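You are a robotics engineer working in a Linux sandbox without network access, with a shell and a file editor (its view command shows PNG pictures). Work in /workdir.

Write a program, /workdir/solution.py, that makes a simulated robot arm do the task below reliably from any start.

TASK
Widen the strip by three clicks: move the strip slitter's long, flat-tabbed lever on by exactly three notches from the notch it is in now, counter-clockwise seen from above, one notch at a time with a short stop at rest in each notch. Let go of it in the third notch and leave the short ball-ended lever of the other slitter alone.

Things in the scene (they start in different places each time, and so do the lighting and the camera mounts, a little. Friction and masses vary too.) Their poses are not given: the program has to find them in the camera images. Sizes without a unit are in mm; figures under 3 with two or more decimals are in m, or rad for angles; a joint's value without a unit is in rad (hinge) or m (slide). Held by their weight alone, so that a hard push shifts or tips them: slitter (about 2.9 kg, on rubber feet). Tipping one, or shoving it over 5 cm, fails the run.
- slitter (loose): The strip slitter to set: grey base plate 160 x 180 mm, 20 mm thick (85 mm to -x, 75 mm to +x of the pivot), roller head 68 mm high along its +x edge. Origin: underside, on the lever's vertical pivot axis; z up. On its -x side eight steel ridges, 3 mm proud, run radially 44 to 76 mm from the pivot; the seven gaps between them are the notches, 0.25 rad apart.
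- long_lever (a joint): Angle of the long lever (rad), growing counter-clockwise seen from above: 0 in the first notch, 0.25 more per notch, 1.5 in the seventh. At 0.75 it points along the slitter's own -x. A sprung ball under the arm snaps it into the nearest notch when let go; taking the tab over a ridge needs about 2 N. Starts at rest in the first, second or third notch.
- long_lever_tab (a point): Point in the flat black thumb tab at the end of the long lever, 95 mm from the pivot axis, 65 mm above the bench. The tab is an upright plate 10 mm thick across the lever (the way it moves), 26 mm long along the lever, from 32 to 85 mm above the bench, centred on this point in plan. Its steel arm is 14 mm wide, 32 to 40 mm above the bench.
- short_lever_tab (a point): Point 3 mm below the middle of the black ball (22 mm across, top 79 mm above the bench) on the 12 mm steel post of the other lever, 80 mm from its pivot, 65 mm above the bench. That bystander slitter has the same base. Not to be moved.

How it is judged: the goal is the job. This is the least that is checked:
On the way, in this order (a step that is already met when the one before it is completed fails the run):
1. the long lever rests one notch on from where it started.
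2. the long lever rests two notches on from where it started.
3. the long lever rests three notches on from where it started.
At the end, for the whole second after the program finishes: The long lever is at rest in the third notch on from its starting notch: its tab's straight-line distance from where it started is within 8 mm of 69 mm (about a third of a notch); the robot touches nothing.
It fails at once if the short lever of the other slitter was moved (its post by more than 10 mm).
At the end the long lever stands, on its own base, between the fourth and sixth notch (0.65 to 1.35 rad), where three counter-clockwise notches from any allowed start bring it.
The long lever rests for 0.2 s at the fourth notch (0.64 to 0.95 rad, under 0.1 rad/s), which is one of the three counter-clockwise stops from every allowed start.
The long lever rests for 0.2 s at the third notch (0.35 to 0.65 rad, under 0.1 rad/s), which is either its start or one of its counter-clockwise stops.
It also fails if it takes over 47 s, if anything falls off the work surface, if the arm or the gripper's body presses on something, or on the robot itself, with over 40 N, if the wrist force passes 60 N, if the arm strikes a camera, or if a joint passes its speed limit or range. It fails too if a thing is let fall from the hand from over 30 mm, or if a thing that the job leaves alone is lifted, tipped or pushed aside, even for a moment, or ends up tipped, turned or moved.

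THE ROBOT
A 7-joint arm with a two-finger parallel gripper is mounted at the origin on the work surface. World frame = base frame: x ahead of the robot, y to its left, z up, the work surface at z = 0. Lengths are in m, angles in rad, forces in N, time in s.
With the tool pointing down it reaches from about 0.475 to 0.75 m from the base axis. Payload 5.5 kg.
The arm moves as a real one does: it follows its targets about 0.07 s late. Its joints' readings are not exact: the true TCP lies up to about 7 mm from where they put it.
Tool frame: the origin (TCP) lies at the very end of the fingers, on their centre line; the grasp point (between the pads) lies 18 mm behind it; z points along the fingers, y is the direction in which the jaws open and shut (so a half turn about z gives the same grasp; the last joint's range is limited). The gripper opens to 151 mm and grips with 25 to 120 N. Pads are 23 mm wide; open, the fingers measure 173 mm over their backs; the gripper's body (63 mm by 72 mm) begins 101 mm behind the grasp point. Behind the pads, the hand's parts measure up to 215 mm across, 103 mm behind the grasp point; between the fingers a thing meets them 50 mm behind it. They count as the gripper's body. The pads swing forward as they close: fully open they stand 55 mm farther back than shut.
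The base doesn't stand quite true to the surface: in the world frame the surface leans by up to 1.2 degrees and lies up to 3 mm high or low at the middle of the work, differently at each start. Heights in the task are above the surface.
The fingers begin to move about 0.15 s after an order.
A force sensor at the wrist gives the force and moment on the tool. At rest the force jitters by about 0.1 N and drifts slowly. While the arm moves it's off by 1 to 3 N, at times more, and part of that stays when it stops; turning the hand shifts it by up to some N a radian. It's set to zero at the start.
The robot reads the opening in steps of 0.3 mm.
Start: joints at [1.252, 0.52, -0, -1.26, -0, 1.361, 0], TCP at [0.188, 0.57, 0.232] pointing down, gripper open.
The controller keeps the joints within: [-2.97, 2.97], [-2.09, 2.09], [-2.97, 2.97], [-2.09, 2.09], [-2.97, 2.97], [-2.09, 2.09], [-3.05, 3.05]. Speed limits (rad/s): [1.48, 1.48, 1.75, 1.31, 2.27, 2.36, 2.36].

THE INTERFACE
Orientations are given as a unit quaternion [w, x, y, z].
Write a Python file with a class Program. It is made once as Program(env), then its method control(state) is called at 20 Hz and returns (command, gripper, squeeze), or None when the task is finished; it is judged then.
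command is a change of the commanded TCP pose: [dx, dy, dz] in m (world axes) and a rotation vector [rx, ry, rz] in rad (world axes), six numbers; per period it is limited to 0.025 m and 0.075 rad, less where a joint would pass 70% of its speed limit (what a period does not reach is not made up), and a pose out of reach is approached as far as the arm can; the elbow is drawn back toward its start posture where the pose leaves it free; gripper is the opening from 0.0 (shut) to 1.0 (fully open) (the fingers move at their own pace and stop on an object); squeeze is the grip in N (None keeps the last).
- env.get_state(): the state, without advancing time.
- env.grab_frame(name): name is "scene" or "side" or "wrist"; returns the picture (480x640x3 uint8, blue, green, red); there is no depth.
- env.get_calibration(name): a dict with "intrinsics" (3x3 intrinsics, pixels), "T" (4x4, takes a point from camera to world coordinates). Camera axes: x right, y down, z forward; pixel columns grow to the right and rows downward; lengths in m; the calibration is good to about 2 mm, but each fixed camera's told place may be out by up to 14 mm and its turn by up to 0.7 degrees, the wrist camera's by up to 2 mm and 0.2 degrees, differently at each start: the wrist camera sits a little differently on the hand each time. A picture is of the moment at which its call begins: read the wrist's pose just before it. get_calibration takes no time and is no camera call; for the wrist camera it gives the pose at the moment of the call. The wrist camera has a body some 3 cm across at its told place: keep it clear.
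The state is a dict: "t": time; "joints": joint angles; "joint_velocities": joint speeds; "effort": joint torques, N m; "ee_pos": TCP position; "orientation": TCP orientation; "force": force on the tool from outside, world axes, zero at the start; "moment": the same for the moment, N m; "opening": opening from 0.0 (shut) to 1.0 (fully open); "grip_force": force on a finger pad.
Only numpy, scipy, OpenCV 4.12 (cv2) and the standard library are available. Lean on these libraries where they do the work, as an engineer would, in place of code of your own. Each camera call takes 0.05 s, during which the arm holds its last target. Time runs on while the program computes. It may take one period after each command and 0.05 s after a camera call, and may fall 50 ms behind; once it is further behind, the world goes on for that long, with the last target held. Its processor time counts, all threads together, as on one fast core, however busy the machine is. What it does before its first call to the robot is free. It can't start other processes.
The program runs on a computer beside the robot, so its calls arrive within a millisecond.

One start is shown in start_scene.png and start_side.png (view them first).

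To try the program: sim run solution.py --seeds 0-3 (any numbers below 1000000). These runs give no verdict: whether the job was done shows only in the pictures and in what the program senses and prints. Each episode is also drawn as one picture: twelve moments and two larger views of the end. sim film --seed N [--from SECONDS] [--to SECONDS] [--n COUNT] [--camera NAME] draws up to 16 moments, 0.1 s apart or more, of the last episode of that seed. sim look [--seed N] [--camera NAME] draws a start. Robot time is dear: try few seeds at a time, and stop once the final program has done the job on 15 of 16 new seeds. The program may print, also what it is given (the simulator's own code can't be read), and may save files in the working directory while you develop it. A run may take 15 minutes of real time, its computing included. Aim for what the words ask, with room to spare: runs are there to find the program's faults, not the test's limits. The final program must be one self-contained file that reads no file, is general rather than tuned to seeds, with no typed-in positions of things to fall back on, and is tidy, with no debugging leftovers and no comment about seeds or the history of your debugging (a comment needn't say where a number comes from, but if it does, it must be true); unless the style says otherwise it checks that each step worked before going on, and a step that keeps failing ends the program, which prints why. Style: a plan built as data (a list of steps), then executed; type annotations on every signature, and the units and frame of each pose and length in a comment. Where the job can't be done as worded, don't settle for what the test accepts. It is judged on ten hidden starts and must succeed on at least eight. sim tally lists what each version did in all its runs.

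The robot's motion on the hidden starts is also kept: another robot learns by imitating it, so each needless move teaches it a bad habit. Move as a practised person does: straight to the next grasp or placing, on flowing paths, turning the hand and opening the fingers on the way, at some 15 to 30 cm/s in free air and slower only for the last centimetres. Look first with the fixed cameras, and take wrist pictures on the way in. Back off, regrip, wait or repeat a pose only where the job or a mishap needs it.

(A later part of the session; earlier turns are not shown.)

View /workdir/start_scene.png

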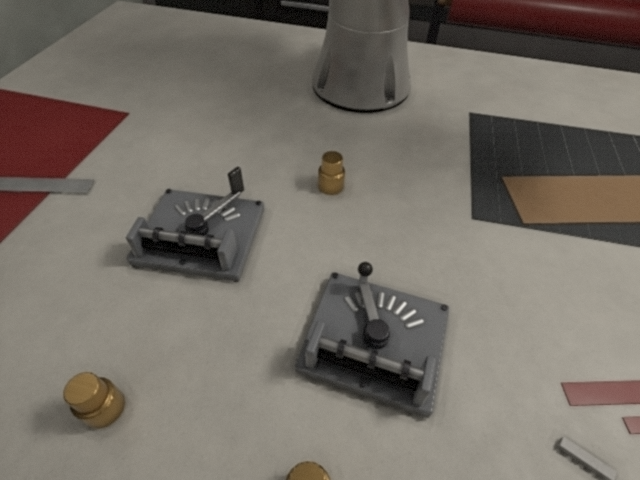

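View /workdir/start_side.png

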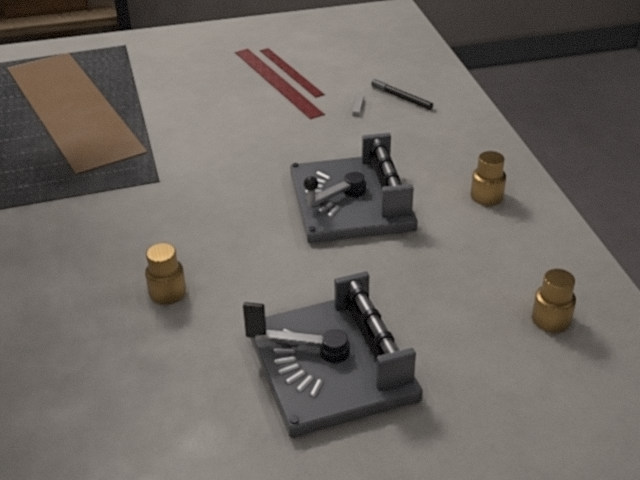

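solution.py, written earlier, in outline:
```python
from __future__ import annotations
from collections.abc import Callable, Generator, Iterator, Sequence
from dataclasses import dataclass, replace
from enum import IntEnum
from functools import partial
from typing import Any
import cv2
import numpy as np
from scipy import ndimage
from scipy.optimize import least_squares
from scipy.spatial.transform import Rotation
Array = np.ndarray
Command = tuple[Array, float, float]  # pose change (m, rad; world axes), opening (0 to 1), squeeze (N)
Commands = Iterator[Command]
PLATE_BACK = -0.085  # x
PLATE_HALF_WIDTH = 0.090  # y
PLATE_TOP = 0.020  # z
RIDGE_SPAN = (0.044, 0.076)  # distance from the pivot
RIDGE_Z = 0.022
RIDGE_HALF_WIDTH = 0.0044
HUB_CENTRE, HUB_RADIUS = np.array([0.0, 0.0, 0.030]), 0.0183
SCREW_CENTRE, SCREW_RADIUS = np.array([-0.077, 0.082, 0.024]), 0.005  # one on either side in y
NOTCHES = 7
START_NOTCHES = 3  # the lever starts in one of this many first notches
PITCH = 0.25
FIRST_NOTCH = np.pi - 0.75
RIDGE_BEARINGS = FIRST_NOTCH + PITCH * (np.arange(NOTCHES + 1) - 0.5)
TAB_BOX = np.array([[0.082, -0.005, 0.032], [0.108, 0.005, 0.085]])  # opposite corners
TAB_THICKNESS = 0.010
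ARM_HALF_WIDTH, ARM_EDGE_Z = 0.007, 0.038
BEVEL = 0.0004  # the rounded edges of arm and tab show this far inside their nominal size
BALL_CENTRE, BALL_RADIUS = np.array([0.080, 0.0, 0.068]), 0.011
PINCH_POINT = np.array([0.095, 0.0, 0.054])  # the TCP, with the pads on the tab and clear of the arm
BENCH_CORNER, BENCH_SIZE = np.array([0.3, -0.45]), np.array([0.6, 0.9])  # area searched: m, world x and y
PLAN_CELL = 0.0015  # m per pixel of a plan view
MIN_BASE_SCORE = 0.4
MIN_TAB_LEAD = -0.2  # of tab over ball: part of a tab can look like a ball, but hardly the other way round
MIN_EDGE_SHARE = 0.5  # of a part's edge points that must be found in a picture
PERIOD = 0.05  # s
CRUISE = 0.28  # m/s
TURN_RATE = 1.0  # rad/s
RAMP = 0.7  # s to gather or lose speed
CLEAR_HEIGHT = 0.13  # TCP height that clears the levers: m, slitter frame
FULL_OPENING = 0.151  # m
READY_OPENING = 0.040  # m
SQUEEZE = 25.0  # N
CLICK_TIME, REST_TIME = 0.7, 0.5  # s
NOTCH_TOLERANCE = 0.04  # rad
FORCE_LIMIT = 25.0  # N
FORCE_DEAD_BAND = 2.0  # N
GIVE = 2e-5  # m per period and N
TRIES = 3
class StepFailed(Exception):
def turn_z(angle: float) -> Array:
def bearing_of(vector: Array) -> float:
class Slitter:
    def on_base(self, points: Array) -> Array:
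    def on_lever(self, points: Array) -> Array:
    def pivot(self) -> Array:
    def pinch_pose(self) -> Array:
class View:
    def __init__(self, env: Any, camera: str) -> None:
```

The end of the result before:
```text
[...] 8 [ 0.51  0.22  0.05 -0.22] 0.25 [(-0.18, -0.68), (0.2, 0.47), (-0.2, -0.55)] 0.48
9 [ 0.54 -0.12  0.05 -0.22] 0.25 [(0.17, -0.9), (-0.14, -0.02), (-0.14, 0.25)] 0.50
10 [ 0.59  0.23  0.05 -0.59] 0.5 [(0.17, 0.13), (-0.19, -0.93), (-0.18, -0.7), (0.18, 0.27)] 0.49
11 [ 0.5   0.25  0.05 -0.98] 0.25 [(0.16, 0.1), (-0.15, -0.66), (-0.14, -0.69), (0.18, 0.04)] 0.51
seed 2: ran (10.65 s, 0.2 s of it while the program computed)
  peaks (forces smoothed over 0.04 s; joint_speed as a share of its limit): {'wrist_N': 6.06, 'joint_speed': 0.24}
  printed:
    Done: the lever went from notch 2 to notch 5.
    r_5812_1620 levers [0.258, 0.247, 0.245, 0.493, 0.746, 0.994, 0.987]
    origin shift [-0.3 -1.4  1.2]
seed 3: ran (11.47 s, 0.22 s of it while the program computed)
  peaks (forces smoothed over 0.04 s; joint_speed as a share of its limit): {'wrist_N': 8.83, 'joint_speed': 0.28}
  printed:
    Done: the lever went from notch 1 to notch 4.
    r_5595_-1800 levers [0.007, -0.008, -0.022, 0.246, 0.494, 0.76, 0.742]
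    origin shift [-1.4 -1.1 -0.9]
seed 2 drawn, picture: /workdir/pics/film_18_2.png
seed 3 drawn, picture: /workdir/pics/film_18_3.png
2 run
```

```bash
cd /workdir; cat > tl.py <<'E'
import pickle,sys,cv2
from solution import *
np.set_printoptions(precision=1,suppress=True,linewidth=200)
d=pickle.load(open(f'data/{sys.argv[1]}.pkl','rb'))
for s,t,z in d['log']:
    if s['t']<float(sys.argv[2]): continue
    A=turn_z(t[3])
    print('%.2f'%s['t'],t[:3]*1000,'%.3f'%t[3],A.T@(s['ee_pos']-t[:3])*1000,A.T@(s['force']-z),'%.2f'%s['moment'][2],'%.1f %.1f'%(s['opening']*151,s['grip_force']))
M=EdgeModel(); ims=[]
class E:
    def __init__(s,p): s.p=p
    def get_calibration(s,n): return s.p[2]
    def grab_frame(s,n): return s.p[1]
for k,g,r,vis in d['fits']:
    p=d['pics'][k]; v=View(E(p),'w'); o=cv2.resize(p[1][:340,130:570],None,fx=1.4,fy=1.4)
    for q in M.pixels(v,Slitter(*(r or g))): cv2.circle(o,tuple(((q-[130,0]+.5)*1.4).astype(int)),1,(0,255,0) if r else (0,0,255),-1)
    ims.append(o)
while len(ims)%3: ims.append(ims[0]*0)
cv2.imwrite('pics/z.png',np.vstack([np.hstack(ims[i:i+3]) for i in range(0,len(ims),3)]))
E
python3 tl.py r_5595_-1800 3.3
```

View /workdir/pics/z.png

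View /workdir/pics/film_18_3.png

```text
3.32 [506.5 -56.4 197.3] -0.504 [-8.3 27.9 10.9] [ 2.4 -0.9  0.6] 0.00 40.0 0.0
3.37 [503.6 -67.9 192. ] -0.534 [-8.2 26.9 11.6] [-0.  -1.8 -1.1] -0.00 40.0 0.0
3.42 [500.6 -78.5 186.4] -0.562 [-7.8 25.2 12.1] [-0.3 -0.6  0.4] -0.01 40.0 0.0
3.47 [497.7 -88.  180.7] -0.587 [-7.2 23.  12.6] [ 0.2 -1.4  0. ] -0.01 40.0 0.0
3.52 [495.  -96.2 174.8] -0.609 [-6.4 20.5 13.1] [-0.3 -1.   0.6] 0.00 40.0 0.0
3.62 [ 492.6 -103.1  168.7] -0.627 [-4.6 14.4 11.6] [-1.1  3.2  2.6] 0.01 40.0 0.0
3.67 [ 490.4 -108.9  162.5] -0.641 [-4.4 15.  13.7] [0.4 1.  1.9] -0.00 40.0 0.0
3.72 [ 488.5 -113.6  156. ] -0.651 [-3.6 13.  14.4] [ 1.4 -1.1  0.6] 0.00 40.0 0.0
3.77 [ 486.9 -117.2  149.4] -0.658 [-2.7 10.5 14.7] [ 0.8 -0.9  1.3] -0.01 40.0 0.0
3.82 [ 485.7 -119.8  142.8] -0.662 [-1.8  8.  15. ] [1.7 0.2 0.4] 0.00 40.0 0.0
3.87 [ 484.7 -121.5  136. ] -0.663 [-1.1  5.9 15.2] [-0.1 -1.  -0.6] -0.01 40.0 0.0
3.92 [ 484.  -122.6  129.3] -0.663 [-0.5  4.1 15.3] [0.7 0.1 0.8] -0.01 40.0 0.0
3.97 [ 483.5 -123.3  122.6] -0.661 [-0.1  2.7 15.3] [ 0.6 -1.5  0.5] -0.01 40.0 0.0
4.02 [ 483.  -123.9  115.9] -0.660 [ 0.   1.9 15.1] [ 1.6 -1.1 -0.2] -0.00 40.0 0.0
4.07 [ 482.7 -124.3  109.4] -0.659 [ 0.1  1.5 14.9] [ 0.9 -0.9 -0.1] -0.01 40.0 0.0
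4.12 [ 482.5 -124.6  103.2] -0.658 [ 0.1  1.1 14.5] [ 0.9 -0.4 -0.3] -0.01 40.0 0.0
4.17 [ 482.4 -124.7   97.2] -0.658 [ 0.1  0.7 14. ] [ 0.4  0.1 -1. ] 0.01 40.0 0.0
4.27 [ 482.4 -124.7   91.5] -0.658 [-0.1  0.1 11.3] [0.7 0.1 2.3] -0.01 40.0 0.0
4.32 [ 482.4 -124.7   86. ] -0.659 [ 0.2  0.  12.6] [ 0.8 -0.2  1. ] -0.00 40.0 0.0
4.37 [ 482.3 -124.6   80.7] -0.660 [ 0.1  0.  12.3] [ 0.7 -1.   0. ] -0.00 40.0 0.0
4.42 [ 482.3 -124.6   75.7] -0.662 [ 0.1 -0.  11.7] [-0.2  0.4 -0.3] -0.00 40.0 0.0
4.47 [ 482.3 -124.6   71.1] -0.664 [ 0.1 -0.  11.1] [0.2 0.1 0.2] -0.01 40.0 0.0
4.52 [ 482.3 -124.5   66.8] -0.666 [ 0.2  0.  10.4] [-0.5 -0.  -1. ] -0.00 40.0 0.0
4.57 [ 482.2 -124.5   62.9] -0.669 [ 0.1 -0.   9.5] [-0.3  0.  -0.3] -0.00 40.0 0.0
4.62 [ 482.2 -124.4   59.3] -0.671 [ 0.1 -0.1  8.6] [-0.  -0.2 -0.9] -0.00 40.0 0.0
4.67 [ 482.2 -124.4   56.3] -0.673 [ 0.2 -0.   7.7] [ 0.4 -0.1 -0.4] -0.01 40.0 0.0
4.72 [ 482.1 -124.4   53.7] -0.674 [ 0.1 -0.   6.6] [-0.3  0.3 -1. ] -0.01 40.0 0.0
4.77 [ 482.1 -124.4   51.6] -0.675 [ 0.  -0.   5.5] [-0.6 -0.7 -1.3] 0.00 40.0 0.0
4.82 [ 482.1 -124.4   50.1] -0.675 [ 0.  -0.   4.3] [-0.5 -0.1 -1. ] -0.01 40.0 0.0
4.87 [ 482.1 -124.4   49.1] -0.675 [-0.  -0.   3.1] [-0.4  0.1 -1.2] 0.00 40.0 0.0
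4.92 [ 482.1 -124.4   48.8] -0.675 [-0.  -0.   1.8] [-0.1 -0.3 -1.4] -0.01 40.0 0.0
4.97 [ 482.1 -124.4   48.8] -0.675 [-0.1 -0.   0.7] [-0.1 -0.5 -1.2] -0.01 40.0 0.0
5.02 [ 482.1 -124.4   48.8] -0.675 [-0.1 -0.   0.1] [ 0.2 -0.4 -1.1] -0.01 40.0 0.0
5.07 [ 482.1 -124.4   48.8] -0.675 [-0. -0. -0.] [ 0.4 -0.3 -0.6] 0.00 40.0 0.0
5.12 [ 482.1 -124.4   48.8] -0.675 [-0. -0. -0.] [ 0.4 -0.3 -0.4] -0.00 40.0 0.0
5.17 [ 482.1 -124.4   48.8] -0.675 [-0.  0. -0.] [0. 0. 0.] -0.00 40.0 0.0
5.22 [ 482.1 -124.4   48.8] -0.675 [ 0.  0. -0.] [-0.1 -0.  -0. ] -0.01 33.6 0.0
5.27 [ 482.1 -124.4   48.8] -0.675 [0. 0. 0.] [ 0.   0.  -0.2] 0.00 25.6 0.0
5.32 [ 482.1 -124.4   48.8] -0.675 [-0. -0. -0.] [-0.  -0.1  0.1] -0.00 17.8 0.0
5.37 [ 482.1 -124.4   48.8] -0.675 [-0.  -0.1 -0. ] [-1.6 -1.6  7.3] -0.08 9.8 9.7
5.42 [ 481.9 -124.7   48.9] -0.671 [-0.   0.3 -0. ] [-2.1 -3.1  8.8] -0.11 9.1 25.8
5.52 [ 481.2 -125.5   49. ] -0.660 [-0.   1.3 -0.1] [-1.9 -2.5  7.3] -0.13 9.1 25.6
5.57 [ 480.3 -126.8   49.1] -0.643 [ 0.   2.6 -0.1] [-0.9 -2.   4.6] -0.15 9.1 25.2
5.62 [ 479.  -128.4   49.1] -0.621 [ 0.   3.8 -0.1] [-0.6 -0.5  1.4] -0.19 9.1 24.8
5.67 [ 477.6 -130.4   49.1] -0.596 [ 0.1  4.9 -0. ] [-0.6  0.5 -0.3] -0.25 9.1 24.8
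5.72 [ 476.2 -132.6   49.1] -0.568 [ 0.2  5.6 -0. ] [-1.1  0.7 -0.5] -0.26 9.1 24.7
5.77 [ 474.7 -135.    49.1] -0.539 [ 0.2  6.  -0. ] [-0.2 -0.6 -2.2] -0.25 9.1 24.7
5.82 [ 473.4 -137.3   49. ] -0.510 [ 0.2  6.2 -0. ] [ 0.5 -0.9 -4. ] -0.24 9.1 24.7
5.87 [ 472.1 -139.6   49. ] -0.482 [ 0.2  6.  -0. ] [-0.5 -0.6 -4.4] -0.23 9.1 24.7
5.92 [ 471.  -141.8   48.9] -0.457 [ 0.1  5.7 -0. ] [-1.8 -1.9 -4.8] -0.21 9.1 24.8
5.97 [ 470.1 -143.7   48.9] -0.435 [ 0.1  5.  -0. ] [-0.5 -1.7 -4.3] -0.20 9.1 24.9
6.02 [ 469.4 -145.1   48.8] -0.418 [-0.   4.2 -0. ] [-0.6 -3.1 -4.6] -0.17 9.1 25.1
6.07 [ 469.  -146.1   48.8] -0.407 [-0.  3. -0.] [-0.3 -3.6 -3.5] -0.17 9.1 25.3
6.12 [ 468.9 -146.5   48.8] -0.403 [-0.1  1.7 -0. ] [-0.3 -3.5 -3.1] -0.14 9.1 25.5
6.17 [ 468.9 -146.5   48.7] -0.403 [-0.2  0.5 -0.1] [-0.9 -1.7 -2.6] -0.18 9.1 25.6
6.22 [ 468.9 -146.5   48.7] -0.403 [-0.1 -0.  -0.1] [-1.4 -0.7 -2.5] -0.24 9.1 25.7
6.27 [ 468.9 -146.5   48.7] -0.403 [-0.1 -0.1 -0.1] [-1.2 -0.3 -2.2] -0.26 9.1 25.7
6.32 [ 468.9 -146.5   48.7] -0.403 [-0.1 -0.1 -0.1] [-1.1 -0.5 -1.9] -0.28 9.1 25.8
6.37 [ 468.9 -146.5   48.7] -0.403 [-0.1 -0.1 -0.1] [-1.1 -0.7 -1.9] -0.28 9.1 25.8
6.42 [ 468.9 -146.5   48.7] -0.403 [-0.2 -0.1 -0.1] [-1.1 -0.6 -2. ] -0.30 9.1 25.8
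6.47 [ 468.9 -146.5   48.7] -0.403 [-0.1 -0.1 -0.1] [-1.1 -0.6 -1.8] -0.29 9.1 25.8
6.52 [ 468.9 -146.5   48.7] -0.403 [-0.1 -0.  -0.1] [-1.2 -0.8 -1.9] -0.30 9.1 25.8
6.57 [ 468.9 -146.5   48.7] -0.403 [-0.1 -0.1 -0.1] [-1.1 -0.6 -1.8] -0.28 9.1 25.8
6.62 [ 468.9 -146.5   48.7] -0.403 [-0.1 -0.1 -0.1] [-1.1 -0.7 -1.9] -0.29 9.1 25.8
6.67 [ 468.7 -146.8   48.7] -0.399 [-0.1  0.3 -0.1] [-1.  -0.7 -1.8] -0.29 9.1 25.8
6.77 [ 468.3 -147.7   48.7] -0.389 [-0.1  1.3 -0.1] [-1.  0. -2.] -0.31 9.1 25.8
6.82 [ 467.8 -149.1   48.7] -0.373 [-0.1  2.5 -0.1] [-1.1 -0.2 -2.3] -0.32 9.1 25.8
6.87 [ 467.1 -150.9   48.7] -0.353 [-0.1  3.6 -0.1] [-1.  -0.1 -3. ] -0.33 9.1 25.9
6.92 [ 466.3 -153.    48.7] -0.329 [-0.   4.6 -0.1] [-0.4 -0.3 -2.7] -0.31 9.1 25.9
6.97 [ 465.5 -155.4   48.7] -0.303 [ 0.   5.2 -0. ] [-1.3  0.3 -3.3] -0.30 9.1 25.9
7.02 [ 464.8 -157.9   48.6] -0.276 [-0.   5.6 -0.1] [-0.4 -1.4 -2.9] -0.29 9.1 25.9
7.07 [ 464.1 -160.3   48.6] -0.249 [ 0.   5.7 -0.1] [-1.  -1.6 -3. ] -0.26 9.1 26.0
7.12 [ 463.5 -162.7   48.6] -0.223 [-0.   5.6 -0. ] [-0.7 -0.9 -4.6] -0.23 9.1 26.0
7.17 [ 463.  -165.    48.5] -0.199 [-0.   5.3 -0. ] [-2.  -2.3 -4.5] -0.22 9.1 26.0
7.22 [ 462.6 -166.9   48.5] -0.179 [-0.1  4.7 -0. ] [-2.  -2.3 -3.9] -0.19 9.1 26.1
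7.27 [ 462.3 -168.4   48.5] -0.163 [-0.2  3.9 -0.1] [-2.7 -2.6 -3. ] -0.17 9.1 26.3
7.32 [ 462.2 -169.3   48.5] -0.153 [-0.2  2.9 -0.1] [-3.2 -3.1 -1.9] -0.15 9.1 26.3
7.37 [ 462.1 -169.7   48.5] -0.149 [-0.3  1.6 -0.1] [-2.5 -3.  -2. ] -0.13 9.1 26.3
7.42 [ 462.1 -169.7   48.5] -0.149 [-0.3  0.6 -0.1] [-2.4 -0.  -2.4] -0.20 9.1 26.3
7.47 [ 462.1 -169.7   48.5] -0.149 [-0.3  0.1 -0.1] [-2.4 -0.1 -2. ] -0.23 9.1 26.3
7.52 [ 462.1 -169.7   48.4] -0.149 [-0.3 -0.  -0.1] [-2.2 -0.1 -2.3] -0.23 9.1 26.4
7.57 [ 462.1 -169.7   48.4] -0.149 [-0.3 -0.  -0.1] [-2.3 -0.3 -2.1] -0.26 9.1 26.4
7.62 [ 462.1 -169.7   48.4] -0.149 [-0.3 -0.  -0.1] [-2.3 -0.4 -2. ] -0.26 9.1 26.4
7.67 [ 462.1 -169.7   48.4] -0.149 [-0.3 -0.  -0.1] [-2.3 -0.4 -2. ] -0.26 9.1 26.4
7.72 [ 462.1 -169.7   48.4] -0.149 [-0.3 -0.  -0.1] [-2.3 -0.5 -2.2] -0.26 9.1 26.4
7.77 [ 462.  -169.7   48.4] -0.149 [-0.3 -0.  -0.1] [-2.1 -0.4 -2.2] -0.27 9.1 26.4
7.82 [ 462.  -169.7   48.4] -0.149 [-0.3 -0.  -0.1] [-2.  -0.5 -2.1] -0.27 9.1 26.4
7.87 [ 462.  -169.7   48.4] -0.149 [-0.3 -0.  -0.1] [-2.  -0.5 -2.1] -0.26 9.1 26.4
7.92 [ 462.  -170.    48.4] -0.145 [-0.3  0.3 -0.1] [-2.1 -0.5 -2.2] -0.26 9.1 26.4
8.02 [ 461.8 -171.    48.4] -0.135 [-0.3  1.3 -0.1] [-2.2 -0.1 -1.8] -0.28 9.1 26.4
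8.07 [ 461.6 -172.5   48.4] -0.119 [-0.2  2.6 -0.1] [-2.1  0.2 -1.6] -0.30 9.1 26.4
8.12 [ 461.4 -174.5   48.4] -0.098 [-0.2  3.7 -0.1] [-2.2 -0.4 -1.3] -0.29 9.1 26.4
8.17 [ 461.2 -176.7   48.4] -0.074 [-0.2  4.6 -0.1] [-2.6 -0.5 -2.3] -0.29 9.1 26.4
8.22 [ 461.  -179.2   48.4] -0.048 [-0.1  5.3 -0.1] [-3.5 -0.4 -2.6] -0.28 9.1 26.4
8.27 [ 460.8 -181.8   48.4] -0.021 [-0.   5.6 -0.1] [-3.4 -0.2 -1.7] -0.26 9.1 26.3
8.32 [ 460.8 -184.4   48.4] 0.006 [-0.   5.8 -0.1] [-2.5 -1.4 -2.3] -0.24 9.1 26.2
8.37 [ 460.8 -186.9   48.4] 0.032 [-0.   5.7 -0.1] [-2.8 -1.8 -2.4] -0.21 9.1 26.1
8.42 [ 460.8 -189.1   48.4] 0.056 [-0.1  5.4 -0.1] [-2.9 -2.4 -3.8] -0.19 9.1 26.0
8.47 [ 461.  -191.1   48.3] 0.077 [-0.1  4.8 -0.1] [-2.3 -2.2 -3.3] -0.17 9.1 26.0
8.52 [ 461.1 -192.6   48.3] 0.093 [-0.2  4.  -0.1] [-1.7 -2.7 -2.9] -0.16 9.1 26.1
8.57 [ 461.2 -193.6   48.3] 0.103 [-0.3  2.9 -0.1] [-2.2 -2.5 -3.1] -0.13 9.1 26.1
8.62 [ 461.2 -194.    48.3] 0.107 [-0.3  1.7 -0.1] [-3.  -1.4 -2.5] -0.14 9.1 26.1
8.67 [ 461.2 -194.    48.3] 0.107 [-0.3  0.7 -0.1] [-2.9  0.1 -1. ] -0.21 9.1 26.3
8.72 [ 461.1 -194.    48.3] 0.107 [-0.3  0.1 -0.1] [-3.  -0.  -1.4] -0.22 9.1 26.3
8.77 [ 461.1 -194.    48.3] 0.107 [-0.3 -0.  -0.1] [-3.   0.4 -1.3] -0.23 9.1 26.3
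8.82 [ 461.1 -194.    48.3] 0.107 [-0.3 -0.  -0.1] [-3.   0.  -1.3] -0.25 9.1 26.3
8.87 [ 461.1 -194.    48.3] 0.107 [-0.2  0.  -0.1] [-2.6  0.2 -1.8] -0.23 9.1 26.3
8.92 [ 461.1 -194.    48.3] 0.107 [-0.2 -0.  -0.1] [-2.4  0.3 -1.8] -0.23 9.1 26.3
8.97 [ 461.1 -194.    48.3] 0.107 [-0.2  0.  -0.1] [-2.2  0.2 -2.1] -0.24 9.1 26.3
9.02 [ 461.1 -194.    48.3] 0.107 [-0.2 -0.  -0.1] [-2.2  0.2 -2.1] -0.24 9.1 26.2
9.07 [ 461.1 -194.    48.3] 0.107 [-0.2 -0.  -0.1] [-2.1  0.4 -2. ] -0.24 9.1 26.2
9.12 [ 461.1 -194.    48.3] 0.107 [-0.2  0.  -0.1] [-2.1  0.2 -2. ] -0.24 9.1 26.2
9.17 [ 461.1 -194.    48.3] 0.107 [-0.2  0.  -0.1] [-2.1  0.3 -2. ] -0.24 9.1 26.2
9.27 [ 461.1 -194.    48.3] 0.107 [-0.2  0.  -0.1] [-2.2  0.3 -2. ] -0.23 9.1 26.2
9.32 [ 461.1 -194.    48.3] 0.107 [-0.2 -0.  -0.1] [-2.1  0.2 -2. ] -0.24 9.1 26.2
9.37 [ 461.1 -194.    48.3] 0.107 [-0.2 -0.  -0.1] [-2.2  0.3 -1.9] -0.23 9.1 26.2
9.42 [ 461.1 -194.    48.3] 0.107 [-0.1  0.1 -0.1] [-0.3  0.5  0.3] -0.00 15.5 0.0
9.47 [ 461.1 -194.    49.6] 0.107 [-0.  -0.  -1.3] [-0.2  0.3  0.5] 0.00 23.2 0.0
9.52 [ 461.1 -194.    53.2] 0.107 [-0.  -0.  -4.8] [-0.1  0.2 -0.6] -0.00 31.3 0.0
9.57 [ 461.1 -194.    58.7] 0.107 [-0.1  0.1 -9.2] [ 0.1 -0.4 -1.2] -0.01 39.0 0.0
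9.62 [ 461.1 -194.    65.6] 0.107 [ -0.2   0.1 -13.2] [-0.5  0.  -1.7] 0.00 40.0 0.0
9.67 [ 461.1 -194.    73.6] 0.107 [ -0.2   0.1 -16.3] [-0.  -0.4 -1. ] -0.00 40.0 0.0
9.72 [ 461.1 -194.    82.2] 0.107 [ -0.1   0.1 -18.4] [-0.  -0.4 -1.4] -0.00 40.0 0.0
9.77 [ 461.1 -194.    91.1] 0.107 [ -0.1   0.1 -19.6] [0.4 0.6 0. ] 0.00 40.0 0.0
9.82 [ 461.1 -194.    99.7] 0.107 [ -0.1   0.  -19.8] [0.3 0.3 0.1] -0.00 40.0 0.0
9.87 [ 461.1 -194.   107.7] 0.107 [ -0.   -0.  -19.1] [0.3 0.4 0.6] -0.01 40.0 0.0
9.92 [ 461.1 -194.   114.7] 0.107 [  0.1  -0.  -17.3] [0.4 0.2 1.2] -0.00 40.0 0.0
9.97 [ 461.1 -194.   120.2] 0.107 [  0.1  -0.1 -14.7] [-0.1 -1.   0. ] 0.00 40.0 0.0
10.02 [ 461.1 -194.   123.8] 0.107 [  0.2  -0.1 -11.1] [-0.3  0.8  0.6] -0.01 40.0 0.0
10.07 [ 461.1 -194.   125. ] 0.107 [ 0.2 -0.1 -6.5] [0.4 1.  1.7] -0.00 40.0 0.0
10.12 [ 461.1 -194.   125. ] 0.107 [ 0.3 -0.1 -2.4] [-0.4  0.5  2.5] 0.00 40.0 0.0
```

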